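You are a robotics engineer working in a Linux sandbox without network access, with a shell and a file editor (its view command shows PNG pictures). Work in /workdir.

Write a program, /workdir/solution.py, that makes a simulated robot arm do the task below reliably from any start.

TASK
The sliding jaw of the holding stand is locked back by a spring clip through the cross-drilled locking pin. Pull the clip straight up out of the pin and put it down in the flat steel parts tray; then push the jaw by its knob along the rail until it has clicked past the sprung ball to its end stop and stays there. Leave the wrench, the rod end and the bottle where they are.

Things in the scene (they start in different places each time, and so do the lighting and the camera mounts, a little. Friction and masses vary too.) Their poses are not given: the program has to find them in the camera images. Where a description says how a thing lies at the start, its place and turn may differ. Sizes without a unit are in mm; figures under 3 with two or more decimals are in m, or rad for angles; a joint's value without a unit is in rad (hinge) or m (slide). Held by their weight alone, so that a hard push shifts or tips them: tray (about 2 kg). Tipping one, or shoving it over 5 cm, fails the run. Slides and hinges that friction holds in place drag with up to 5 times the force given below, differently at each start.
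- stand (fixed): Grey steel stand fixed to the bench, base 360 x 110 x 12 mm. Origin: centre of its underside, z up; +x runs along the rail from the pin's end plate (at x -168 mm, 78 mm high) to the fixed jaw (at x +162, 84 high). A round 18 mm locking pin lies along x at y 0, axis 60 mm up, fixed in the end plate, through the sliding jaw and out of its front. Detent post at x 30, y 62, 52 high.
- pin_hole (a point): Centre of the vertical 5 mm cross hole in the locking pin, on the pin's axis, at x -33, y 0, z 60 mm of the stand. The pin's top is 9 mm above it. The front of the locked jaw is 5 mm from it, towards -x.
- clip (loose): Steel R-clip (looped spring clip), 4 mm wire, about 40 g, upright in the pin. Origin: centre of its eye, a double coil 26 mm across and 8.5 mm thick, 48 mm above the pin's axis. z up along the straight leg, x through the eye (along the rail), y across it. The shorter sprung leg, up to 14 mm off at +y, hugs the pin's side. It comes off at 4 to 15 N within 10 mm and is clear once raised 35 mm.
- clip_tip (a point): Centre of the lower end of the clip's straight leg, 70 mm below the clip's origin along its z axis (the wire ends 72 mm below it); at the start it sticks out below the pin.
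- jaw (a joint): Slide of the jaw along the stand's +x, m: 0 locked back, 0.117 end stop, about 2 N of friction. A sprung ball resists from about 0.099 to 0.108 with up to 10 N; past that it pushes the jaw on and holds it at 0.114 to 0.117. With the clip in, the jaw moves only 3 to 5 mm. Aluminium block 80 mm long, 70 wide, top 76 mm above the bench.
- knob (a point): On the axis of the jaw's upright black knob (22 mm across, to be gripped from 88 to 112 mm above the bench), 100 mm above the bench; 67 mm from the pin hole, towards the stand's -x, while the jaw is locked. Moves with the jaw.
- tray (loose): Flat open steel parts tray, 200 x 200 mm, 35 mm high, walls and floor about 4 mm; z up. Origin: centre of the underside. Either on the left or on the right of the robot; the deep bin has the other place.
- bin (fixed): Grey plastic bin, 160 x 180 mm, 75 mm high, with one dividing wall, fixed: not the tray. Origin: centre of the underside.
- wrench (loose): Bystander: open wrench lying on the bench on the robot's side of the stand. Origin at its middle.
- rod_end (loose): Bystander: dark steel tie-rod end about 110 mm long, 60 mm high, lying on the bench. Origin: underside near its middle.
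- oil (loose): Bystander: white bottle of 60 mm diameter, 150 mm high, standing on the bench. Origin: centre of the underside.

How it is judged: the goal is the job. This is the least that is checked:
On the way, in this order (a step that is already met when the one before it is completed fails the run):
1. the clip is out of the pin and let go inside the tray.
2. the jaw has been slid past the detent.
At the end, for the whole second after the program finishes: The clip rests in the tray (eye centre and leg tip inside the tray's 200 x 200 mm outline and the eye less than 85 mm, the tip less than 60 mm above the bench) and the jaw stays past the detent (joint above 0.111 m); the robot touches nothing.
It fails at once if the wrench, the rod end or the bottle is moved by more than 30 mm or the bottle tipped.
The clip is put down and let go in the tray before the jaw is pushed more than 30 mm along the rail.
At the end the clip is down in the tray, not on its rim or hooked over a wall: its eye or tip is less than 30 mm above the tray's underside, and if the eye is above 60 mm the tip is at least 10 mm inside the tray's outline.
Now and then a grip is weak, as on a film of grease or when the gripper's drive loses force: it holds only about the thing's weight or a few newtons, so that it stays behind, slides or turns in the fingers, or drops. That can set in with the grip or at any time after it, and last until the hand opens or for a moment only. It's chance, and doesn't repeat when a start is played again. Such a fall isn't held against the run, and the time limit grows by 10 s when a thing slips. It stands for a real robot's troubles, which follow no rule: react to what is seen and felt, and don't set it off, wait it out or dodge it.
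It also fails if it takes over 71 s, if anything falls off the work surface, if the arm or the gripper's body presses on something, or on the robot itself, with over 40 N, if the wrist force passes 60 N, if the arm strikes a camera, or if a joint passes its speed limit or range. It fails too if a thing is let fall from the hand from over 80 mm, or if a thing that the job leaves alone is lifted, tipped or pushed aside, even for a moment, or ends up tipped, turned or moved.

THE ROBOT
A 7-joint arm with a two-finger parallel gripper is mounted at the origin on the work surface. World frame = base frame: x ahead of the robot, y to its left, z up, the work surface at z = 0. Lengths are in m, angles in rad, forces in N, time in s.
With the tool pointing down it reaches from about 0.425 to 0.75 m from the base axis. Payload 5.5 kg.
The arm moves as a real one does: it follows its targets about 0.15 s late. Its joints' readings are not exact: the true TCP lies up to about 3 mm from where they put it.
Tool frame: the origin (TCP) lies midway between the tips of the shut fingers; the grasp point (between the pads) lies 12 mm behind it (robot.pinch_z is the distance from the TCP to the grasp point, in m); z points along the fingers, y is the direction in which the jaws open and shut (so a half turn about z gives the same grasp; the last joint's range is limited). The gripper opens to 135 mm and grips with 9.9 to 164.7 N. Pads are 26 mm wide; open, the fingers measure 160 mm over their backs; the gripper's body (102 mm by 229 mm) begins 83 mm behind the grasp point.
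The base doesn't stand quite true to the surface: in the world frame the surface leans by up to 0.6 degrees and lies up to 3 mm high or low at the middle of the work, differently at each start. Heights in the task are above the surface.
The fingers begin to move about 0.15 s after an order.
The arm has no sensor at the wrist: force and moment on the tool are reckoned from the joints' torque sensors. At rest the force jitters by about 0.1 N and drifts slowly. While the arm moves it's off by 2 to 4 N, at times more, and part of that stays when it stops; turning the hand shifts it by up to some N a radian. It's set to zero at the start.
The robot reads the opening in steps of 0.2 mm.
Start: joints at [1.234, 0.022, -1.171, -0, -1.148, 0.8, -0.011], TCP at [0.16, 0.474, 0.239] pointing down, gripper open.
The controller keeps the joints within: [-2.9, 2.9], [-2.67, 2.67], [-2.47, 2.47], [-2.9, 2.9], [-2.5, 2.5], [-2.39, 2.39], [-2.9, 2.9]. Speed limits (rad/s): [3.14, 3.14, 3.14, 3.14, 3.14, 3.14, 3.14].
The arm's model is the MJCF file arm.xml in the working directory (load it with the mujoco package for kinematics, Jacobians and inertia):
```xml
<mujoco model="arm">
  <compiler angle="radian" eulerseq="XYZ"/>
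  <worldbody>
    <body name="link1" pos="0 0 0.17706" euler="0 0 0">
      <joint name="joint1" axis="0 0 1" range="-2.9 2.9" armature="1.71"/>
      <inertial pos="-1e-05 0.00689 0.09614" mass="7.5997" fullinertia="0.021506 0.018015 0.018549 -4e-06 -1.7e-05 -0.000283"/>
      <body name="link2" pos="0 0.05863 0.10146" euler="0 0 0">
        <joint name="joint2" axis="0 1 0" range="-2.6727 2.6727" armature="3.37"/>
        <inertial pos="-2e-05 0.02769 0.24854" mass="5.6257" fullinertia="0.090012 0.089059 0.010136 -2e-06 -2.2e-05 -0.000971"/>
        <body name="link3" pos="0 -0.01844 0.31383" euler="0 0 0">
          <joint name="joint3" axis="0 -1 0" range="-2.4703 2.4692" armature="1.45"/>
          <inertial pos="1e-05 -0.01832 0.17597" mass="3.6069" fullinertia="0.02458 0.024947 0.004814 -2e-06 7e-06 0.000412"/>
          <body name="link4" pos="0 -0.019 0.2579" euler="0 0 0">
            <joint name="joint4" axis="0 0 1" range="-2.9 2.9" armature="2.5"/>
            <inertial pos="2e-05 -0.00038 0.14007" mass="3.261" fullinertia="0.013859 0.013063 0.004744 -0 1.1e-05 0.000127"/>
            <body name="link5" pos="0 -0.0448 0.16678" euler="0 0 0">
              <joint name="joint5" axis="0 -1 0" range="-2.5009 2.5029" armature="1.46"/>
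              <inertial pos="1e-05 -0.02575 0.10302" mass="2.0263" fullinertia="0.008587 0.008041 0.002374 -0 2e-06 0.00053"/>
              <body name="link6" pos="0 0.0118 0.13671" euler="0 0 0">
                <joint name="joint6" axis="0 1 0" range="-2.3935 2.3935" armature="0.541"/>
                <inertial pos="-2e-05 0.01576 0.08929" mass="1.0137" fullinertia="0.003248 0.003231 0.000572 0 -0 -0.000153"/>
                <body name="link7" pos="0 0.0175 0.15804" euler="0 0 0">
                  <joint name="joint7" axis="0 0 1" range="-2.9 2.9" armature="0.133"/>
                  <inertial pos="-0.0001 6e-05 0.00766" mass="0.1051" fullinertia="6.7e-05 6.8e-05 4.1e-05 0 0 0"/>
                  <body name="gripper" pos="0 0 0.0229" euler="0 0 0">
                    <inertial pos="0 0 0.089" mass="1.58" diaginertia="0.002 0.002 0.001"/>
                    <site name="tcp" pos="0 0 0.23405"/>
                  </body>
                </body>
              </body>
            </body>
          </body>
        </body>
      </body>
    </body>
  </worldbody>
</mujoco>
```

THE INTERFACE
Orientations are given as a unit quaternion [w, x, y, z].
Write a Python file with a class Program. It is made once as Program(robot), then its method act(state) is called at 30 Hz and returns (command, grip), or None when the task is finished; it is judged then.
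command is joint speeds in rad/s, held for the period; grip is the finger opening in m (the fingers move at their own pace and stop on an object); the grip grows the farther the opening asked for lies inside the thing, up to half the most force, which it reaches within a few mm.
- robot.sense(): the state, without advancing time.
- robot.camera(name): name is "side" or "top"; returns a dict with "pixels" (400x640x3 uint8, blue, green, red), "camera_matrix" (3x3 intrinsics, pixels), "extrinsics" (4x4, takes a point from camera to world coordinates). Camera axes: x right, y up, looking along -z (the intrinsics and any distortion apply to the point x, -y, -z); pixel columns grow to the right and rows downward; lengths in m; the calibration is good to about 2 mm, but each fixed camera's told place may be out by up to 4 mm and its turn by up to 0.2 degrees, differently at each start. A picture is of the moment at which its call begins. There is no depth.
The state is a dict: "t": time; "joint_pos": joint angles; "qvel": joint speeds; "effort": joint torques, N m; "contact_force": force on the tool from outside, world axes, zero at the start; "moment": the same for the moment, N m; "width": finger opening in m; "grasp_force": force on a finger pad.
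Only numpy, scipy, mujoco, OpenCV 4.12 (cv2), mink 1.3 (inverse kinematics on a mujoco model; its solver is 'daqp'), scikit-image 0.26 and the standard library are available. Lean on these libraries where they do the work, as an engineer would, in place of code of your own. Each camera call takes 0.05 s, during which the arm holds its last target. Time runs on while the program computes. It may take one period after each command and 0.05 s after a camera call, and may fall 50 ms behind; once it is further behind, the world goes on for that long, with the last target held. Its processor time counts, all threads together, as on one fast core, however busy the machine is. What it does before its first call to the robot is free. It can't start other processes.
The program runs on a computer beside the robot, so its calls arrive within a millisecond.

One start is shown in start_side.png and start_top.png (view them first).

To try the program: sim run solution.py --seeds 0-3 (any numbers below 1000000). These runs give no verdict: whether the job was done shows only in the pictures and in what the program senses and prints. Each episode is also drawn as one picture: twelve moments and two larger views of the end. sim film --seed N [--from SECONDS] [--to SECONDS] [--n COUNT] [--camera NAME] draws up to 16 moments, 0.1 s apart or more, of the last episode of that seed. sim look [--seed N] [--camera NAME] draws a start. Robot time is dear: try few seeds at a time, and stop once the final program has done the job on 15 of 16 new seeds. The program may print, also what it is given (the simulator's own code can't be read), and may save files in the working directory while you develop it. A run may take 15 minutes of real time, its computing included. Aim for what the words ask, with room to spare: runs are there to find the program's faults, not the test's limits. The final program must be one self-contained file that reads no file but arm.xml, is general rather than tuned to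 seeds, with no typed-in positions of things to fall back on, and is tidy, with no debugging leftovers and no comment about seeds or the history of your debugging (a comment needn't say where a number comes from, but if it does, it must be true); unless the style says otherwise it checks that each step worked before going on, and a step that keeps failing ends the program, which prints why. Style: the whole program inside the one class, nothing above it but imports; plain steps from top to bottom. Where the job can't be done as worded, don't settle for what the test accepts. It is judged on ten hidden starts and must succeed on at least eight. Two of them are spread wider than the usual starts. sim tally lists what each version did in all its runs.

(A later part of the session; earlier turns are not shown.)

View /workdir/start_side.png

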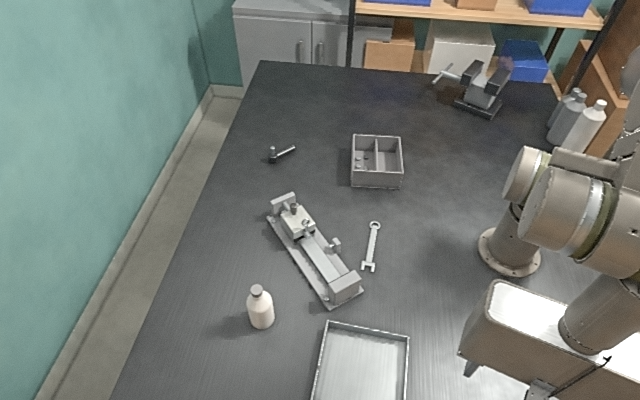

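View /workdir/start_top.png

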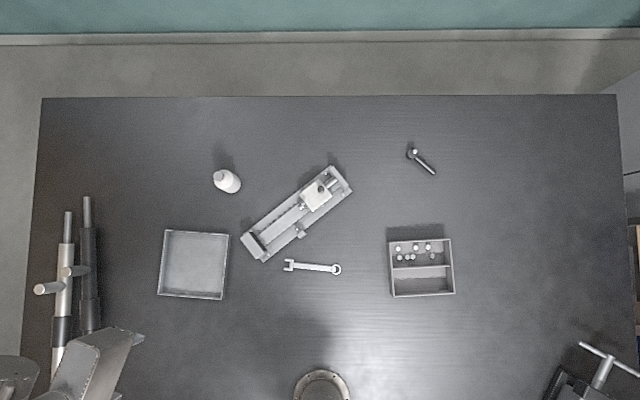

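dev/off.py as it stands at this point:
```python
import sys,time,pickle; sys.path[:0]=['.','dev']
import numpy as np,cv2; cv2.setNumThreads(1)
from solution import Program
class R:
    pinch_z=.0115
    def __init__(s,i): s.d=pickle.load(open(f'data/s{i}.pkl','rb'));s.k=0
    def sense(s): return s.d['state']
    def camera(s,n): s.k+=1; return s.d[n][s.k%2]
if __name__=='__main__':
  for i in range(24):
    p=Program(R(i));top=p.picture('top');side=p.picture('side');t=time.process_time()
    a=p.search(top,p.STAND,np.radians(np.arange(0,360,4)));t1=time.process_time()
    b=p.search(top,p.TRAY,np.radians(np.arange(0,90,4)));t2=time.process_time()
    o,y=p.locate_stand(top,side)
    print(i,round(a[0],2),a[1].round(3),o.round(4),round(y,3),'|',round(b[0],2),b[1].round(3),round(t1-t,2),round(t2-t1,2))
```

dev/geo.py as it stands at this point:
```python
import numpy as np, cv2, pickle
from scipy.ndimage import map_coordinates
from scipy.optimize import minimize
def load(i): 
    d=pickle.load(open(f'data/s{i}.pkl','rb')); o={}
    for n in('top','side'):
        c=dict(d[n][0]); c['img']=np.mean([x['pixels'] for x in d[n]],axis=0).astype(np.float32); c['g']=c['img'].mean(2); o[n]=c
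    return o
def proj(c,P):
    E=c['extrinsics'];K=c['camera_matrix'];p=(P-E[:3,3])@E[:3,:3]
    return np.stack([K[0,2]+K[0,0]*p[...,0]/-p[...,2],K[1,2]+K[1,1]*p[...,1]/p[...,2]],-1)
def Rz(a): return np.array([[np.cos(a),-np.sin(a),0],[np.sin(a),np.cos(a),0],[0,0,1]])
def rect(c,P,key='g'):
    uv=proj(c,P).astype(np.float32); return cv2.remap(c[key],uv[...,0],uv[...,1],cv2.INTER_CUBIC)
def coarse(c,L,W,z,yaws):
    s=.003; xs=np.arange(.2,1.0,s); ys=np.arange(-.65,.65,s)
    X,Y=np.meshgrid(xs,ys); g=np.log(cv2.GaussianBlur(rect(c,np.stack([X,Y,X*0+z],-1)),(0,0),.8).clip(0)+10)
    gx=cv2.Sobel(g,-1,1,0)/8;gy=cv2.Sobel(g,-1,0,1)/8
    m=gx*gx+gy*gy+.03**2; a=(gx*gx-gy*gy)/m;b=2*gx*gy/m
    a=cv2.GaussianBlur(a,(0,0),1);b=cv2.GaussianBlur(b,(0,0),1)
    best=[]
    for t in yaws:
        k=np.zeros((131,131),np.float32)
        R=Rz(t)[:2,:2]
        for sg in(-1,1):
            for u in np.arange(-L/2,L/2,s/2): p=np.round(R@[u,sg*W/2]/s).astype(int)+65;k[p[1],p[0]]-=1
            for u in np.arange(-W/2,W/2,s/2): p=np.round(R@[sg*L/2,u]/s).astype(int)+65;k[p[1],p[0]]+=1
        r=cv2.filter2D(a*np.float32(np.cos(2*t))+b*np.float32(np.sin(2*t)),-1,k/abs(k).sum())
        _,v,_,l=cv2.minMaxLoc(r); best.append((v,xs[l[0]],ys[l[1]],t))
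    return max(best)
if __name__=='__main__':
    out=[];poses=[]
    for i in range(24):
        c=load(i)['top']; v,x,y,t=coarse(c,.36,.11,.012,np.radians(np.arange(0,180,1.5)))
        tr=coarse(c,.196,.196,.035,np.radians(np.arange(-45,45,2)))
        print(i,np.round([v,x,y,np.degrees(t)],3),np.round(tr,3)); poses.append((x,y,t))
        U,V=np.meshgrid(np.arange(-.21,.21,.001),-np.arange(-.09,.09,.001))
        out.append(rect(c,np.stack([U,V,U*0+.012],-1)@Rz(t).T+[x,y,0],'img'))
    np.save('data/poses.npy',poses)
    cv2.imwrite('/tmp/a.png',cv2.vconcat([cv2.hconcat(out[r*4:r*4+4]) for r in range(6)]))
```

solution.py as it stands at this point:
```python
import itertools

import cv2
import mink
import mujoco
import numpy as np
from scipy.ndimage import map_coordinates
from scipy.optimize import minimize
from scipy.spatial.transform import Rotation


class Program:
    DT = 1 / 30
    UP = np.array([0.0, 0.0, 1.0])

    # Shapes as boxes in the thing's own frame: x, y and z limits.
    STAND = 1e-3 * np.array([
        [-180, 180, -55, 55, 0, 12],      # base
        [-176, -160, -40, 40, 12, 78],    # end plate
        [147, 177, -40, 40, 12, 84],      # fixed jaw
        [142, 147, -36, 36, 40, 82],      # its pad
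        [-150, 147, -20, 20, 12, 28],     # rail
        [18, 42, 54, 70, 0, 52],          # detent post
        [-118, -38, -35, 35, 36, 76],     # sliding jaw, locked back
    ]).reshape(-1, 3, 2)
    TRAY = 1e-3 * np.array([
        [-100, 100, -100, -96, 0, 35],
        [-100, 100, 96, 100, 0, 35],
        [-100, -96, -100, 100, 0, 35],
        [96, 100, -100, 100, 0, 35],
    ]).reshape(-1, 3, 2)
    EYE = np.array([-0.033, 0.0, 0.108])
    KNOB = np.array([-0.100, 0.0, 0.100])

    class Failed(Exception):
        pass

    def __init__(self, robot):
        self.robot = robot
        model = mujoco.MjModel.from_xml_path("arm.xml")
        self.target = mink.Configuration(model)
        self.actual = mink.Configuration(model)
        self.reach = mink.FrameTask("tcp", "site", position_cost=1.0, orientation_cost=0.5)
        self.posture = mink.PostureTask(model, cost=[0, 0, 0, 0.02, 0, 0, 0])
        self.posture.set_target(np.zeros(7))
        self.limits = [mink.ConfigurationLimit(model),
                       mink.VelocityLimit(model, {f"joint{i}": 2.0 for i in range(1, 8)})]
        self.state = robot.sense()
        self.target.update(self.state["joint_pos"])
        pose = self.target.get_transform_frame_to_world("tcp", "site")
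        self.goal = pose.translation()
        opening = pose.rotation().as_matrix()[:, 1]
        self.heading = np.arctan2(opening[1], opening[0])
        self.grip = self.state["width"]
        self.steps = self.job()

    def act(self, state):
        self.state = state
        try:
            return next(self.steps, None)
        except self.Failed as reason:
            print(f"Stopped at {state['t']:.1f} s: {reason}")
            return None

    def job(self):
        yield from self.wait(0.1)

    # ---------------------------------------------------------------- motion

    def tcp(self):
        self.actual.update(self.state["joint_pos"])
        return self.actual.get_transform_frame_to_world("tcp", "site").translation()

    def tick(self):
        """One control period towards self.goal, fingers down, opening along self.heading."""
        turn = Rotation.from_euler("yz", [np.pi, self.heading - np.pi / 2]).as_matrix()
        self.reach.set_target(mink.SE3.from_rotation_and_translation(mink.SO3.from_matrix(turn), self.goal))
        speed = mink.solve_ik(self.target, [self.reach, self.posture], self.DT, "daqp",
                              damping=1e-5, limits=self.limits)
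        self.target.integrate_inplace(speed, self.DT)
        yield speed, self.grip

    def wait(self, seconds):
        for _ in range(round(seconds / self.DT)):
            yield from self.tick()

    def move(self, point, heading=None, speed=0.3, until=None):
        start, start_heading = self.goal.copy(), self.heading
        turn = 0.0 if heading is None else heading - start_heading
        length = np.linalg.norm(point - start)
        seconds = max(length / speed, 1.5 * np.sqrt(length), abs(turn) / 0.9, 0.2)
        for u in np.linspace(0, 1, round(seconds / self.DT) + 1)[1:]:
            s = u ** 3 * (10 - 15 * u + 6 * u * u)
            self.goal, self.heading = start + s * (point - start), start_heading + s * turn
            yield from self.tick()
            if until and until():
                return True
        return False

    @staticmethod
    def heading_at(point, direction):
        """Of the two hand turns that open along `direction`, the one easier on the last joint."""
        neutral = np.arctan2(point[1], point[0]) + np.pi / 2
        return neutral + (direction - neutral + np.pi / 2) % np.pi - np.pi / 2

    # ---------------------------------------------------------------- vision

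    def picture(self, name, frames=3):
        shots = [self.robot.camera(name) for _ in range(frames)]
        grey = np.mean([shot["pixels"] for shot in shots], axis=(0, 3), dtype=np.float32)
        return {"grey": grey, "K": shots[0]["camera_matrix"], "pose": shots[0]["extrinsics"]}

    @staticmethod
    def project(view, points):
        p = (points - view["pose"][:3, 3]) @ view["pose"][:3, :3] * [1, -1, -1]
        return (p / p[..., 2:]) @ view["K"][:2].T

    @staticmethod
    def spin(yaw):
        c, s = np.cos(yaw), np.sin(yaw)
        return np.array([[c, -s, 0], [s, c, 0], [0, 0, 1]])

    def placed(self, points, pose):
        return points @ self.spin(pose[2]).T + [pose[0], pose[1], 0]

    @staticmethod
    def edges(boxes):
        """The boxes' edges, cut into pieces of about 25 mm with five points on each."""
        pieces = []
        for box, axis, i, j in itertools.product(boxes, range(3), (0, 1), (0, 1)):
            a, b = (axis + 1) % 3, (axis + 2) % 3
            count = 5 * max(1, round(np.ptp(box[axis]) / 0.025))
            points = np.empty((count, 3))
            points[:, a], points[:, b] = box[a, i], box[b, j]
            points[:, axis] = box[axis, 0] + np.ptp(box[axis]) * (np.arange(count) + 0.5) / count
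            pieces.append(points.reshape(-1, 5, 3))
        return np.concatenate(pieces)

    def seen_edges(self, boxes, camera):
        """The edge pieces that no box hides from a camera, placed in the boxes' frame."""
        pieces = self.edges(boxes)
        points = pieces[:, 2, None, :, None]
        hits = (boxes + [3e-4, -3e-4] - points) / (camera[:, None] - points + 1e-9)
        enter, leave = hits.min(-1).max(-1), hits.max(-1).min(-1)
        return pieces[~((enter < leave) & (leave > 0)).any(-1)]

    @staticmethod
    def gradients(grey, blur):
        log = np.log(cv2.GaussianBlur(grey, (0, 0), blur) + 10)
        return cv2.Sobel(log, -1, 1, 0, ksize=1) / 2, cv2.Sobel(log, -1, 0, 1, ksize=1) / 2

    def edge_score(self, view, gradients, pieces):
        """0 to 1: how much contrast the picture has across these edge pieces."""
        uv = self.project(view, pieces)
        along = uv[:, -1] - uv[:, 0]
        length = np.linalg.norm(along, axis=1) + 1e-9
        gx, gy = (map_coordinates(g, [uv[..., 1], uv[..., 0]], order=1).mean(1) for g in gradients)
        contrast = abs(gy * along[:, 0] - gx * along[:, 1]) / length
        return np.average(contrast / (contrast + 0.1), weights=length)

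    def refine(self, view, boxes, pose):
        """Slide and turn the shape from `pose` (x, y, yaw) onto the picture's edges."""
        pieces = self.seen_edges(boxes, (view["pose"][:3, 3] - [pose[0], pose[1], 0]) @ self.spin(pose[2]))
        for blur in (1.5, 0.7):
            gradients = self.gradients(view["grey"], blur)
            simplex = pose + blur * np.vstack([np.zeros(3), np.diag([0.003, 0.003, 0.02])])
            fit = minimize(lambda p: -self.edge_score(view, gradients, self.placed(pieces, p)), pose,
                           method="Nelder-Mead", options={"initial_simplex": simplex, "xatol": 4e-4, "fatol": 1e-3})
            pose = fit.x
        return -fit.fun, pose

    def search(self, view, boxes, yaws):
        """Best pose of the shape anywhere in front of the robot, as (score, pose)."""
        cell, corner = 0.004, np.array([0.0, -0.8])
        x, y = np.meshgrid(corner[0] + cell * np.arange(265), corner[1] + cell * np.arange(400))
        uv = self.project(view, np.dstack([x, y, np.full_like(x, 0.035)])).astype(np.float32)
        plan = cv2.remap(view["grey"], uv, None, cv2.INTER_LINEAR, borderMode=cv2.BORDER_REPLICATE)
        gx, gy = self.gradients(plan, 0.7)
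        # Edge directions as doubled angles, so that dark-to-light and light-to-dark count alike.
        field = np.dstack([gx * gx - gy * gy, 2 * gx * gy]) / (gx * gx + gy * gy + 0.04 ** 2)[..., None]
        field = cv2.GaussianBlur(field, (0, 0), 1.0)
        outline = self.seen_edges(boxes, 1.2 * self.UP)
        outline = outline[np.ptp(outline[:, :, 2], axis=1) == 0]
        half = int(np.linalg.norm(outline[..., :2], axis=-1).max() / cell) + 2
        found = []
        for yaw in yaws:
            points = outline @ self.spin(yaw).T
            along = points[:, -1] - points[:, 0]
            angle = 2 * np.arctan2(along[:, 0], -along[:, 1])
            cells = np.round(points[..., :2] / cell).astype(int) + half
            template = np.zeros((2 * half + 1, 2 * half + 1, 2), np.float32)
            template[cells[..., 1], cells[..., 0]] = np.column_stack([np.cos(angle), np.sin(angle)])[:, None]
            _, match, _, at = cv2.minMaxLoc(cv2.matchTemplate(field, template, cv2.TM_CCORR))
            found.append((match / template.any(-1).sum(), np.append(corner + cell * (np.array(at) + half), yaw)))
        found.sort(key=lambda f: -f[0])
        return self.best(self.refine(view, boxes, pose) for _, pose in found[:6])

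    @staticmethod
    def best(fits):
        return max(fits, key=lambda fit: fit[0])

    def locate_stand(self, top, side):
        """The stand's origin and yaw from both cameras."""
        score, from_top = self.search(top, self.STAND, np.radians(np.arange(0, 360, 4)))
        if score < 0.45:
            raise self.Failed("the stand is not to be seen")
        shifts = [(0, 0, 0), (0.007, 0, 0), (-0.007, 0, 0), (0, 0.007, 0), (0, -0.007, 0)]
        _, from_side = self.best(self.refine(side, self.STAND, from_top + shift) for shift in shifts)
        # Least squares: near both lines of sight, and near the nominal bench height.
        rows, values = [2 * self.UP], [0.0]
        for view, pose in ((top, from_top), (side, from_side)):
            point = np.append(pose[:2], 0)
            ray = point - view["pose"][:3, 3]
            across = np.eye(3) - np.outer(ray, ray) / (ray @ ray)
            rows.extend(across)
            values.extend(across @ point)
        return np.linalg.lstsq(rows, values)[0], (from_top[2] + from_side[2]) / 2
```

```bash
cd /workdir; cp solution.py old/sol_v0.py; cat > solution.py <<'E'
import itertools

import cv2
import mink
import mujoco
import numpy as np
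from scipy.ndimage import map_coordinates
from scipy.optimize import differential_evolution, minimize
from scipy.spatial.transform import Rotation


class Program:
    """Pull the clip out of the pin, put it in the tray, then push the jaw past its detent."""

    DT = 1 / 30
    UP = np.array([0.0, 0.0, 1.0])
    TRAVEL_HEIGHT = 0.225    # of the TCP: a hanging clip clears the bottle
    WRIST_LEVER = 0.25       # from the pads to the point about which the moment is given
    BODY_HEIGHT = 0.095      # of the gripper's body above the TCP

    # Shapes as boxes in the thing's own frame: x, y and z limits.
    STAND = 1e-3 * np.array([
        [-180, 180, -55, 55, 0, 12],      # base
        [-176, -160, -40, 40, 12, 78],    # end plate
        [147, 177, -40, 40, 12, 84],      # fixed jaw
        [142, 147, -36, 36, 40, 82],      # its pad
        [-150, 147, -20, 20, 12, 28],     # rail
        [18, 42, 54, 70, 0, 52],          # detent post
        [-118, -38, -35, 35, 36, 76],     # sliding jaw, locked back
    ]).reshape(-1, 3, 2)
    STAND_FITTINGS = 1e-3 * np.array([
        [-111, -89, -11, 11, 76, 116],    # knob
        [-160, -18, -9, 9, 51, 69],       # locking pin
        [24, 36, 36, 54, 34, 48],         # sprung ball
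    ]).reshape(-1, 3, 2)
    TRAY = 1e-3 * np.array([
        [-100, 100, -100, -96, 0, 35],
        [-100, 100, 96, 100, 0, 35],
        [-100, -96, -100, 100, 0, 35],
        [96, 100, -100, 100, 0, 35],
    ]).reshape(-1, 3, 2)
    EYE = np.array([-0.033, 0.0, 0.108])     # of the clip in the pin, in the stand's frame
    KNOB = np.array([-0.100, 0.0, 0.100])    # with the jaw locked back
    KNOB_RADIUS = 0.011
    CLIP_LENGTH = 0.070                      # from the eye's centre to the leg's tip

    class Failed(Exception):
        pass

    def __init__(self, robot):
        self.robot = robot
        model = mujoco.MjModel.from_xml_path("arm.xml")
        self.target = mink.Configuration(model)
        self.actual = mink.Configuration(model)
        self.reach = mink.FrameTask("tcp", "site", position_cost=1.0, orientation_cost=0.5)
        self.posture = mink.PostureTask(model, cost=[0, 0, 0, 0.02, 0, 0, 0])
        self.posture.set_target(np.zeros(7))
        self.limits = [mink.ConfigurationLimit(model),
                       mink.VelocityLimit(model, {f"joint{i}": 2.2 for i in range(1, 8)})]
        self.state = robot.sense()
        self.target.update(self.state["joint_pos"])
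        pose = self.target.get_transform_frame_to_world("tcp", "site")
        opening = pose.rotation().as_matrix()[:, 1]
        self.goal = pose.translation()
        self.heading = self.heading_at(self.goal, np.arctan2(opening[1], opening[0]))
        self.grip = self.state["width"]
        self.home = self.goal.copy(), self.heading
        self.steps = self.job()

    def act(self, state):
        self.state = state
        try:
            return next(self.steps, None)
        except self.Failed as reason:
            print(f"Stopped at {state['t']:.1f} s: {reason}.")
            return None

    # ------------------------------------------------------------------ the job

    def job(self):
        self.survey()
        yield from self.clip_to_tray()
        yield from self.jaw_to_stop()

    def survey(self):
        """Find the stand, the tray and the bottle, and keep the pictures to compare later ones with."""
        self.first = top, side = self.picture("top"), self.picture("side")
        self.stand, self.stand_height = self.locate_stand(top, side)
        score, self.tray = self.search(top, self.TRAY, np.radians(np.arange(0, 90, 4)))
        if score < 0.35:
            raise self.Failed("the tray is not to be seen")
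        self.bottle = self.locate_bottle()

    def clip_to_tray(self):
        fallen = None
        for _ in range(5):
            grasp = self.grasp_in_pin() if fallen is None else self.grasp_of_fallen(*fallen)
            put_down = (yield from self.take_clip(*grasp)) and (yield from self.put_in_tray())
            fallen = self.locate_loose_clip((yield from self.look()))
            if put_down if fallen is None else self.in_tray(*fallen):
                print("The clip is in the tray.")
                return
            print("The clip is not in the tray;", "trying the pin again." if fallen is None else "picking it up.")
        raise self.Failed("the clip could not be brought to the tray")

    def jaw_to_stop(self):
        travel = 0.0
        for extra_force in (13, 18, 22):
            yield from self.push_knob(travel, extra_force)
            travel = self.jaw_travel((yield from self.look()))
            print(f"The jaw is seen at {1000 * travel:.0f} mm.")
            if travel > 0.111:
                return
        raise self.Failed("the jaw does not stay past the detent")

    def take_clip(self, point, direction, opening):
        """Grip the clip and draw it straight up. True if it is in the fingers afterwards."""
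        self.grip = opening
        yield from self.hover(point, direction)
        yield from self.move(np.append(point[:2], max(point[2] + 0.03, 0.135)))
        yield from self.lower(point[2])
        yield from self.close_fingers()
        stuck = False
        if self.holding():
            rest = self.state["contact_force"]
            stuck = yield from self.creep(self.UP, 0.04, 0.035, lambda: self.load(rest) > 28)
        if stuck or not self.holding():
            self.grip = opening
            yield from self.wait(0.5)
            return False
        yield from self.rise()
        return self.holding()

    def put_in_tray(self):
        """Set the clip on the middle of the tray's floor and let go. True if it was held to the end."""
        centre = np.append(self.tray[:2], 0.092)
        x, y = self.bottle - centre[:2]
        yield from self.hover(centre, np.arctan2(y, x) + np.pi / 2)    # the hand's flat side to the bottle
        if not self.holding():
            return False
        yield from self.move(centre)
        yield from self.lower(-0.005)
        held = self.holding()
        self.grip = self.state["width"] + 0.045
        yield from self.wait(0.9)
        return held

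    def push_knob(self, travel, extra_force):
        """Straddle the knob and push it with the rear pad until the end stop is felt.

        The knob is not squeezed: a tight grip would make the arm fight the rail sideways and upwards.
        """
        along = self.spin(self.stand[2])[:, 0]
        knob = self.on_stand(self.KNOB) + travel * along - 0.008 * self.UP
        self.grip = 0.05
        yield from self.hover(knob, self.stand[2])
        yield from self.move(knob + 0.04 * self.UP)
        if (yield from self.lower(knob[2])):
            return
        yield from self.wait(0.3)
        rest = self.side_force()

        def resistance():
            return (rest - self.side_force()) @ along

        slack = self.grip / 2 - self.KNOB_RADIUS
        free_run = max(0.088 - travel, 0.0)
        blocked = yield from self.creep(along, slack + free_run, 0.04, lambda: resistance() > 22)
        if not blocked:
            limit = np.clip(resistance(), 2, 12) + extra_force
            yield from self.creep(along, 0.145 - travel - free_run, 0.015, lambda: resistance() > limit)
        yield from self.move(self.goal - 0.008 * along)

    def look(self):
        """Take the arm back to where the first pictures were taken, and take new ones."""
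        yield from self.rise()
        yield from self.move(*self.home)
        yield from self.wait(0.4)
        return [dict(self.picture(view["name"]), pose=view["pose"]) for view in self.first]

    # ------------------------------------------------------------------ grasps

    def grasp_in_pin(self):
        """TCP point, opening direction and opening that pinch the flat sides of the eye."""
        return self.on_stand(self.EYE) - 0.014 * self.UP, self.stand[2], 0.036

    def grasp_of_fallen(self, eye, tip):
        """The grasp across the eye or the legs that leaves the hand the most room."""
        across = np.arctan2(tip[1] - eye[1], tip[0] - eye[0]) + np.pi / 2
        options = [(eye + 0.03 * (tip - eye), across + turn, 0.044, 0.002 * abs(turn))
                   for turn in np.radians([0, -20, 20, -40, 40, -60, 60])]
        options += [(eye + share * (tip - eye), across, 0.034, 0.002) for share in (0.35, 0.55, 0.75)]
        top = self.first[0]
        clutter = np.hypot(*self.gradients(top["grey"], 1.0))

        def cost(option):
            point, direction, opening, reluctance = option
            fingers = self.footprint(point, direction, opening / 2 + 0.014, 0.015)
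            body = self.footprint(point, direction, 0.120, 0.056)
            ground = self.height_map(fingers)
            lowest = max(ground.max(), self.height_map(body).max() - self.BODY_HEIGHT)
            # Edges on the bare bench are things of unknown shape, such as the wrench.
            edges = self.sample(clutter, self.project(top, fingers))[ground == 0]
            return max(lowest - (point[2] - 0.006), 0) + 0.05 * np.sum(edges > 0.08) / len(ground) + reluctance

        point, direction, opening, _ = min(options, key=cost)
        body = self.footprint(point, direction, 0.120, 0.056)
        if point[2] < 0.07 and np.linalg.norm(body[:, :2] - self.bottle, axis=1).min() < 0.03:
            raise self.Failed("the clip lies too near the bottle to be picked up")
        return point - 0.016 * self.UP, direction, opening

    def footprint(self, point, direction, half_length, half_width):
        x, y = np.meshgrid(np.arange(-half_length, half_length + 0.001, 0.003),
                           np.arange(-half_width, half_width + 0.001, 0.003))
        return self.placed(np.column_stack([x.ravel(), y.ravel(), np.zeros(x.size)]), [*point[:2], direction])

    def height_map(self, points):
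        """Height of the stand, the tray's walls or the bottle over each point."""
        height = 0.15 * (np.linalg.norm(points[:, :2] - self.bottle, axis=1) < 0.04)
        for boxes, pose in ((self.STAND, self.stand), (self.STAND_FITTINGS, self.stand), (self.TRAY, self.tray)):
            local = self.relative(points, pose)[:, None, :2]
            over = ((local > boxes[:, :2, 0]) & (local < boxes[:, :2, 1])).all(-1)
            height = np.maximum(height, (over * boxes[:, 2, 1]).max(1))
        return height

    def in_tray(self, eye, tip):
        ends = self.relative(np.array([eye, tip]), self.tray)
        return abs(ends[:, :2]).max() < 0.098 and ends[:, 2].min() < 0.025

    # ------------------------------------------------------------------ motion and touch

    def tick(self):
        """One control period towards self.goal, fingers down, opening along self.heading."""
        turn = Rotation.from_euler("yz", [np.pi, self.heading - np.pi / 2]).as_matrix()
        self.reach.set_target(mink.SE3.from_rotation_and_translation(mink.SO3.from_matrix(turn), self.goal))
        speed = mink.solve_ik(self.target, [self.reach, self.posture], self.DT, "daqp",
                              damping=1e-5, limits=self.limits)
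        self.target.integrate_inplace(speed, self.DT)
        yield speed, self.grip

    def wait(self, seconds):
        for _ in range(round(seconds / self.DT)):
            yield from self.tick()

    def move(self, point, heading=None):
        """A smooth free move that swings round the base rather than cutting past it."""
        start, end = (np.array([np.hypot(*p[:2]), np.arctan2(p[1], p[0]), p[2], h]) for p, h in
                      ((self.goal, self.heading), (point, self.heading if heading is None else heading)))
        change = end - start
        seconds = max(2.2 * np.sqrt(np.linalg.norm(point - self.goal)), 1.1 * abs(change[1]),
                      1.1 * abs(change[3] - change[1]), 0.1)
        for u in np.linspace(0, 1, round(seconds / self.DT) + 1)[1:]:
            radius, bearing, z, self.heading = start + change * u ** 3 * (10 - 15 * u + 6 * u * u)
            self.goal = np.array([radius * np.cos(bearing), radius * np.sin(bearing), z])
            yield from self.tick()

    def rise(self):
        yield from self.move(np.append(self.goal[:2], self.TRAVEL_HEIGHT))

    def hover(self, point, direction):
        yield from self.move(np.append(point[:2], self.TRAVEL_HEIGHT), self.heading_at(point, direction))

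    def creep(self, direction, distance, speed, felt):
        """Go straight until `felt()` (True, and the arm stops where it is) or for the whole distance."""
        count = max(1, round(distance / speed / self.DT))
        for _ in range(count):
            self.goal = self.goal + direction * distance / count
            yield from self.tick()
            if felt():
                self.goal = self.goal + direction * ((self.tcp() - self.goal) @ direction)
                return True
        return False

    def lower(self, height):
        """Go down to `height`; on touching something, stop just clear of it and return True."""
        yield from self.wait(0.3)
        rest = self.state["contact_force"][2]

        def touching():
            return self.state["contact_force"][2] - rest > 7

        touched = False
        while not touched and self.goal[2] > height + 1e-4:
            touched = yield from self.creep(-self.UP, self.goal[2] - height, 0.035, touching)
        return touched

    def close_fingers(self):
        """Shut slowly, giving way along the opening, so that the hand centres itself on the thing."""
        yield from self.wait(0.3)
        across, rest = self.spin(self.heading)[:, 0], self.side_force()
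        firm = 0.0
        for _ in range(round(4 / self.DT)):
            force = (self.side_force() - rest) @ across
            if abs(force) < 6:
                self.grip = max(self.grip - 0.03 * self.DT, 0.0)
            self.goal = self.goal + across * np.clip(0.0008 * (force - np.clip(force, -1, 1)), -0.01, 0.01) * self.DT
            yield from self.tick()
            firm += self.DT * (self.grip < max(self.state["width"] - 0.007, 1e-4) and abs(force) < 6)
            if firm > 0.3:
                break
        self.grip = 0.0

    def holding(self):
        return 0.0015 < self.state["width"] < 0.03

    def tcp(self):
        self.actual.update(self.state["joint_pos"])
        return self.actual.get_transform_frame_to_world("tcp", "site").translation()

    def load(self, rest):
        return np.linalg.norm(self.state["contact_force"] - rest)

    def side_force(self):
        """Level force on the fingers, from the moment, which is steadier than the force reading."""
        return np.cross(self.UP, self.state["moment"]) / self.WRIST_LEVER

    @staticmethod
    def heading_at(point, direction):
        """Of the two hand turns that open along `direction`, the one easier on the last joint."""
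        neutral = np.arctan2(point[1], point[0]) + np.pi / 2
        return neutral + (direction - neutral + np.pi / 2) % np.pi - np.pi / 2

    # ------------------------------------------------------------------ finding things

    def locate_stand(self, top, side):
        """The stand's pose (x, y, yaw) and height. Shifts both cameras so that they agree on it."""
        score, from_top = self.search(top, self.STAND, np.radians(np.arange(0, 360, 4)))
        if score < 0.45:
            raise self.Failed("the stand is not to be seen")
        shifts = [(0, 0, 0), (0.007, 0, 0), (-0.007, 0, 0), (0, 0.007, 0), (0, -0.007, 0)]
        _, from_side = self.best(self.refine(side, self.STAND, from_top + shift) for shift in shifts)
        sightings = [(top, np.append(from_top[:2], 0)), (side, np.append(from_side[:2], 0))]
        # Least squares: near both lines of sight, and near the nominal height of the bench.
        rows, values = [2 * self.UP], [0.0]
        for view, point in sightings:
            ray = point - view["pose"][:3, 3]
            across = np.eye(3) - np.outer(ray, ray) / (ray @ ray)
            rows.extend(across)
            values.extend(across @ point)
        origin = np.linalg.lstsq(rows, values)[0]
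        for view, point in sightings:
            view["pose"][:3, 3] += origin - point
        return np.append(origin[:2], (from_top[2] + from_side[2]) / 2), origin[2]

    def locate_bottle(self):
        """The place where both pictures show the outline of a bright upright cylinder."""
        places = np.mgrid[0.25:0.95:0.008, -0.65:0.65:0.008, 0:1].reshape(3, -1).T
        contrasts = []
        for view in self.first:
            log = np.log(cv2.GaussianBlur(view["grey"], (0, 0), 1.2) + 10)
            sideways = np.cross(places - view["pose"][:3, 3], self.UP)
            sideways /= np.linalg.norm(sideways, axis=1, keepdims=True) + 1e-9
            for z, sign in itertools.product((0.02, 0.06, 0.10), (-1, 1)):
                inside, outside = (self.sample(log, self.project(view, places + z * self.UP + sign * r * sideways))
                                   for r in (0.018, 0.042))
                contrasts.append(np.tanh((inside - outside) / 0.3))
        return places[np.argmax(np.sum(contrasts, axis=0)), :2]

    def locate_loose_clip(self, views):
        """The eye and the tip of the clip if it has turned up away from the pin, else None."""
        changes = [self.change(before, after) for before, after in zip(self.first, views)]
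        ring = np.array([(np.cos(a), np.sin(a), 0) for a in np.radians(np.arange(15, 360, 30))])
        # The wire, and the gaps in and beside it, with the eye at the origin and the legs along x.
        wire = np.vstack([0.011 * ring, [(x, 0, 0) for x in np.linspace(0.016, self.CLIP_LENGTH, 10)],
                          [(0.025, 0.005, 0), (0.036, 0.006, 0), (0.048, 0.012, 0), (0.060, 0.007, 0)]])
        gaps = np.vstack([np.zeros((3, 3)), 0.022 * ring[2:-2], [(self.CLIP_LENGTH + 0.01, 0, 0)],
                          [(x, y, 0) for x in (0.03, 0.045, 0.06) for y in (-0.011, 0.022)]])
        points = np.vstack([wire, gaps])
        weights = np.append(np.full(len(wire), 1 / len(wire)), np.full(len(gaps), -1 / len(gaps)))

        def match(poses, view, change):
            turns = Rotation.from_euler("ZYX", poses[:, 3:]).as_matrix()
            world = points @ turns.transpose(0, 2, 1) + poses[:, None, :3]
            return self.sample(change, self.project(view, world)) @ weights

        def cost(columns):
            poses = columns.T
            tip_height = poses[:, 2] - self.CLIP_LENGTH * np.sin(poses[:, 4])
            heights = abs(poses[:, 2] - 0.004) + abs(tip_height - 0.004) - 10 * np.minimum(tip_height, 0)
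            return 0.6 * heights - match(poses, views[0], changes[0]) - 0.7 * match(poses, views[1], changes[1])

        # First lying flat with the eye on any changed spot seen from above, then free in space near the best.
        spots = np.mgrid[0.2:0.95:0.003, -0.7:0.7:0.003, 0.004:1].reshape(3, -1).T
        spread = self.sample(cv2.GaussianBlur(changes[0], (0, 0), 3), self.project(views[0], spots))
        spots = spots[np.argsort(-spread)[:600]]
        turns = [(yaw, 0, roll) for yaw in np.radians(np.arange(0, 360, 12)) for roll in (0, np.pi)]
        poses = np.hstack([np.repeat(spots, len(turns), axis=0), np.tile(turns, (len(spots), 1))])
        flat = poses[np.argsort(-match(poses, views[0], changes[0]))[:20]]
        flat = flat[np.linalg.norm(flat[:, :2] - flat[0, :2], axis=1) < 0.08]
        starts = []
        ray = (views[0]["pose"][:3, 3] - flat[0, :3]) / views[0]["pose"][2, 3]
        for pose, z, pitch in itertools.product(flat, np.arange(0, 0.1, 0.01), np.arange(-0.9, 1.0, 0.3)):
            starts.append(pose + np.append(z * ray, [0, pitch, 0]))
        starts = np.array(starts)
        starts = starts[np.argsort(cost(starts.T))[:60]]
        starts += np.random.default_rng(0).normal(size=starts.shape) * [0.002, 0.002, 0.002, 0.05, 0.1, 0.4]
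        bounds = [*zip(flat[0, :2] - 0.12, flat[0, :2] + 0.12), (0, 0.11), (-1, 7.3), (-1.4, 1.4), (-1.6, 4.8)]
        pose = differential_evolution(cost, bounds, init=starts, maxiter=50, tol=1e-3, seed=0, polish=False,
                                      vectorized=True, updating="deferred").x
        self.clip_score = [match(pose[None], v, c)[0] for v, c in zip(views, changes)]
        if match(pose[None], views[0], changes[0])[0] < 0.15:
            return None
        return pose[:3], pose[:3] + Rotation.from_euler("ZYX", pose[3:]).apply([self.CLIP_LENGTH, 0, 0])

    def change(self, before, after):
        """0 to 1 for each pixel: how much fine detail has changed, leaving out the clip's place in the pin."""
        ratio = np.log((after["grey"] + 20) / (before["grey"] + 20))
        detail = abs(cv2.GaussianBlur(ratio - cv2.medianBlur(cv2.medianBlur(ratio, 5)[::2, ::2], 5).repeat(2, 0).repeat(2, 1), (0, 0), 0.6))
        detail = cv2.GaussianBlur(detail / (detail + 0.1), (0, 0), 0.6)
        ends = self.project(before, self.on_stand(self.EYE + np.outer([-0.06, 0.015], self.UP)))
        return cv2.line(detail, *np.round(ends).astype(int).tolist(), 0, thickness=11)

    def jaw_travel(self, views):
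        """How far along the rail the sliding jaw's edges are seen."""
        travels = np.arange(0, 0.125, 0.001)
        scores = np.zeros(len(travels))
        for view in views:
            pieces = self.seen_edges(self.STAND[-1:], self.relative(view["pose"][:3, 3], self.stand))
            pieces = pieces[pieces[:, 2, 2] > 0.05]
            gradients = self.gradients(view["grey"], 0.8)
            scores += [self.edge_score(view, gradients, self.on_stand(pieces + [t, 0, 0])) for t in travels]
        return travels[np.argmax(scores)]

    def search(self, view, boxes, yaws):
        """Score and pose (x, y, yaw) of the best fit of the shape anywhere in front of the robot."""
        cell, corner = 0.004, np.array([0.0, -0.8])
        x, y = np.meshgrid(corner[0] + cell * np.arange(265), corner[1] + cell * np.arange(400))
        plan = self.sample(view["grey"], self.project(view, np.dstack([x, y, np.full_like(x, 0.035)])))
        gx, gy = self.gradients(plan, 0.7)
        # Edge directions as doubled angles, so that dark-to-light and light-to-dark count alike.
        field = np.dstack([gx * gx - gy * gy, 2 * gx * gy]) / (gx * gx + gy * gy + 0.04 ** 2)[..., None]
        field = cv2.GaussianBlur(field, (0, 0), 1.0)
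        outline = self.seen_edges(boxes, view["pose"][2, 3] * self.UP)
        outline = outline[np.ptp(outline[:, :, 2], axis=1) == 0]
        half = int(np.linalg.norm(outline[..., :2], axis=-1).max() / cell) + 2
        found = []
        for yaw in yaws:
            points = outline @ self.spin(yaw).T
            along = points[:, -1] - points[:, 0]
            angle = 2 * np.arctan2(along[:, 0], -along[:, 1])
            cells = np.round(points[..., :2] / cell).astype(int) + half
            template = np.zeros((2 * half + 1, 2 * half + 1, 2), np.float32)
            template[cells[..., 1], cells[..., 0]] = np.column_stack([np.cos(angle), np.sin(angle)])[:, None]
            _, match, _, at = cv2.minMaxLoc(cv2.matchTemplate(field, template, cv2.TM_CCORR))
            found.append((match / template.any(-1).sum(), np.append(corner + cell * (np.array(at) + half), yaw)))
        found.sort(key=lambda fit: -fit[0])
        return self.best(self.refine(view, boxes, pose) for _, pose in found[:6])

    def refine(self, view, boxes, pose):
        """Slide and turn the shape from `pose` onto the picture's edges."""
        pieces = self.seen_edges(boxes, self.relative(view["pose"][:3, 3], pose))
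        for blur in (1.5, 0.7):
            gradients = self.gradients(view["grey"], blur)
            simplex = pose + blur * np.vstack([np.zeros(3), np.diag([0.003, 0.003, 0.02])])
            fit = minimize(lambda p: -self.edge_score(view, gradients, self.placed(pieces, p)), pose,
                           method="Nelder-Mead", options={"initial_simplex": simplex, "xatol": 4e-4, "fatol": 1e-3})
            pose = fit.x
        return -fit.fun, pose

    def edge_score(self, view, gradients, pieces):
        """0 to 1: how much contrast the picture has across these edge pieces."""
        pixels = self.project(view, pieces)
        along = pixels[:, -1] - pixels[:, 0]
        length = np.linalg.norm(along, axis=1) + 1e-9
        gx, gy = (self.sample(g, pixels).mean(1) for g in gradients)
        contrast = abs(gy * along[:, 0] - gx * along[:, 1]) / length
        return np.average(contrast / (contrast + 0.1), weights=length)

    def seen_edges(self, boxes, camera):
        """The boxes' edges that are in sight from `camera`, in pieces of about 25 mm with five points each."""
        pieces = []
        for box, axis, i, j in itertools.product(boxes, range(3), (0, 1), (0, 1)):
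            a, b = (axis + 1) % 3, (axis + 2) % 3
            count = 5 * max(1, round(np.ptp(box[axis]) / 0.025))
            points = np.empty((count, 3))
            points[:, a], points[:, b] = box[a, i], box[b, j]
            points[:, axis] = box[axis, 0] + np.ptp(box[axis]) * (np.arange(count) + 0.5) / count
            pieces.append(points.reshape(-1, 5, 3))
        pieces = np.concatenate(pieces)
        middles = pieces[:, 2, None, :, None]
        hits = (boxes + [3e-4, -3e-4] - middles) / (camera[:, None] - middles + 1e-9)
        enter, leave = hits.min(-1).max(-1), hits.max(-1).min(-1)
        return pieces[~((enter < leave) & (leave > 0)).any(-1)]

    # ------------------------------------------------------------------ pictures and frames

    def picture(self, name):
        """A grey picture, averaged over three frames against the noise, with its calibration."""
        shots = [self.robot.camera(name) for _ in range(3)]
        return {"name": name, "grey": np.mean([shot["pixels"] for shot in shots], axis=(0, 3), dtype=np.float32),
                "matrix": shots[0]["camera_matrix"], "pose": np.array(shots[0]["extrinsics"])}

    @staticmethod
    def project(view, points):
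        rays = (points - view["pose"][:3, 3]) @ view["pose"][:3, :3] * [1, -1, -1]
        return (rays / rays[..., 2:]) @ view["matrix"][:2].T

    @staticmethod
    def sample(image, pixels):
        return map_coordinates(image, [pixels[..., 1], pixels[..., 0]], order=1, mode="nearest")

    @staticmethod
    def gradients(grey, blur):
        log = np.log(cv2.GaussianBlur(grey, (0, 0), blur) + 10)
        return cv2.Sobel(log, -1, 1, 0, ksize=1) / 2, cv2.Sobel(log, -1, 0, 1, ksize=1) / 2

    @staticmethod
    def best(fits):
        return max(fits, key=lambda fit: fit[0])

    @staticmethod
    def spin(yaw):
        c, s = np.cos(yaw), np.sin(yaw)
        return np.array([[c, -s, 0], [s, c, 0], [0, 0, 1]])

    def placed(self, points, pose):
        return points @ self.spin(pose[2]).T + [pose[0], pose[1], 0]

    def relative(self, points, pose):
        return (points - [pose[0], pose[1], 0]) @ self.spin(pose[2])

    def on_stand(self, points):
        return self.placed(points, self.stand) + self.stand_height * self.UP
E
cat > dev/off2.py <<'E'
import sys,time,pickle,glob; sys.path[:0]=['.','dev']
import numpy as np,cv2; cv2.setNumThreads(1)
from solution import Program
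from off import R
def conv(v,n): return dict(name=n,grey=v['grey'],matrix=v.get('K',v.get('matrix')),pose=v['pose'].copy())
def crop(p,v,c,marks,S=5,h=32):
    c=np.clip(p.project(v,c).astype(int),h,[640-h,400-h]);im=v['grey'][c[1]-h:c[1]+h,c[0]-h:c[0]+h];im=cv2.cvtColor(cv2.resize((im*240/im.max()).astype(np.uint8),None,fx=S,fy=S,interpolation=cv2.INTER_CUBIC),8)
    for m,col in marks: cv2.circle(im,tuple(((p.project(v,m)-c+h+.5)*S).astype(int).tolist()),3,col,-1)
    return im
if __name__=='__main__':
  out=[]
  for i in range(24):
    p=Program(R(i));t=time.process_time();p.survey();b=np.append(p.bottle,0)
    print(i,p.bottle.round(3),round(time.process_time()-t,2),p.jaw_travel(p.first),round(np.linalg.norm(p.bottle-p.tray[:2]),3))
    out.append(crop(p,p.first[1],b+[0,0,.07],[(b,(0,0,255)),(b+[0,0,.15],(0,255,0))],3,40))
  cv2.imwrite('/tmp/b.png',cv2.vconcat([cv2.hconcat(out[r*8:r*8+8]) for r in range(3)]))
  out=[]
  for f in sorted(glob.glob('old/log*'))+sorted(glob.glob('data/log*')):
    d=pickle.load(open(f,'rb'))['pics'];p=Program(R(0));st=dict(zip(('top','side'),d['start']))
    p.picture=lambda n:conv(st[n],n);p.survey()
    vs=[dict(conv(v,a['name']),pose=a['pose']) for v,a in zip(d['end'],p.first)]
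    t=time.process_time();r=p.locate_loose_clip(vs);t=time.process_time()-t
    print(d.get('k'),np.round(p.clip_score,2),round(t,2),r and np.round(r,3).tolist(),r and p.in_tray(*r),p.jaw_travel(vs),r and not p.in_tray(*r) and p.grasp_of_fallen(*r))
    e=r[0] if r else p.on_stand(p.EYE);m=[(e,(0,0,255))]+([(r[1],(0,255,0))] if r else [])
    out+=[crop(p,v,e,m) for v in vs]
  while len(out)%6: out.append(out[0]*0)
  cv2.imwrite('/tmp/a.png',cv2.vconcat([cv2.hconcat(out[r:r+6]) for r in range(0,len(out),6)]))
E
OMP_NUM_THREADS=1 python dev/off2.py
```

View /tmp/a.png

View /tmp/b.png

```text
0 [0.658 0.342] 0.84 0.0 0.737
1 [0.65  0.366] 0.84 0.0 0.235
2 [ 0.354 -0.354] 0.84 0.0 0.73
3 [0.714 0.286] 0.84 0.0 0.235
4 [0.506 0.062] 0.81 0.0 0.337
5 [0.634 0.294] 0.81 0.0 0.631
6 [0.666 0.318] 0.81 0.0 0.342
7 [0.642 0.342] 0.84 0.0 0.749
8 [0.618 0.31 ] 0.83 0.001 0.24
9 [0.722 0.318] 0.85 0.0 0.403
10 [0.746 0.318] 0.84 0.0 0.804
11 [0.658 0.286] 0.84 0.0 0.718
12 [0.642 0.334] 0.86 0.001 0.768
13 [0.73  0.278] 0.83 0.0 0.696
14 [0.658 0.286] 0.85 0.0 0.543
15 [0.306 0.422] 0.83 0.0 0.728
16 [0.298 0.302] 0.86 0.0 0.704
17 [0.434 0.278] 0.83 0.0 0.689
18 [0.698 0.278] 0.85 0.0 0.37
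19 [0.674 0.27 ] 0.83 0.0 0.588
20 [0.658 0.278] 0.84 0.0 0.744
21 [0.666 0.374] 0.86 0.001 0.326
22 [0.322 0.342] 0.87 0.0 0.693
23 [0.386 0.198] 0.84 0.0 0.656
None [0.46 0.22] 0.26 [[0.676, -0.008, 0.072], [0.724, 0.042, 0.067]] False 0.116 (array([ 0.67740079, -0.00658129,  0.05591792]), np.float64(2.3778385989095234), 0.044)
None [0.36 0.21] 0.2 [[0.451, 0.052, 0.021], [0.442, 0.12, 0.008]] False 0.116 (array([ 0.44573122,  0.08976788, -0.00184577]), np.float64(3.2759557349075337), 0.034)
0 [0.35 0.01] 0.2 [[0.206, 0.628, 0.004], [0.168, 0.569, 0.002]] False 0.0 (array([ 0.20532347,  0.62581463, -0.01162471]), np.float64(-0.22642983301843916), 0.044)
1 [0.36 0.34] 0.21 [[0.608, -0.071, 0.003], [0.548, -0.106, 0.016]] False 0.0 (array([ 0.56316124, -0.09721172, -0.00349949]), np.float64(-1.043046911043242), 0.034)
2 [0.41 0.  ] 0.2 [[0.21, 0.641, 0.005], [0.177, 0.579, 0.003]] False 0.0 (array([ 0.20881036,  0.63909967, -0.01139495]), np.float64(-0.14038629724247592), 0.044)
3 [0.41 0.49] 0.24 [[0.456, 0.24, 0.006], [0.509, 0.194, 0.008]] False 0.001 (array([ 0.49552849,  0.20549409, -0.00836446]), np.float64(0.8613894684840558), 0.034)
4 [0.43 0.38] 0.19 [[0.368, 0.209, 0.003], [0.432, 0.18, 0.006]] False 0.0 (array([ 0.41615262,  0.18693946, -0.01062738]), np.float64(1.1452115253616488), 0.034)
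5 [0.42 0.36] 0.18 [[0.45, -0.402, 0.007], [0.457, -0.332, 0.002]] False 0.0 (array([ 0.45037341, -0.399681  , -0.009346  ]), np.float64(3.7413734165071575), 0.044)
6 [0.27 0.42] 0.19 [[0.299, 0.361, 0.01], [0.32, 0.295, 0.004]] True 0.001 False
7 [0.44 0.01] 0.19 [[0.211, 0.646, 0.007], [0.185, 0.581, 0.003]] False 0.0 (array([ 0.20987294,  0.64372638, -0.00873754]), np.float64(-0.37260013760469946), 0.044)
```

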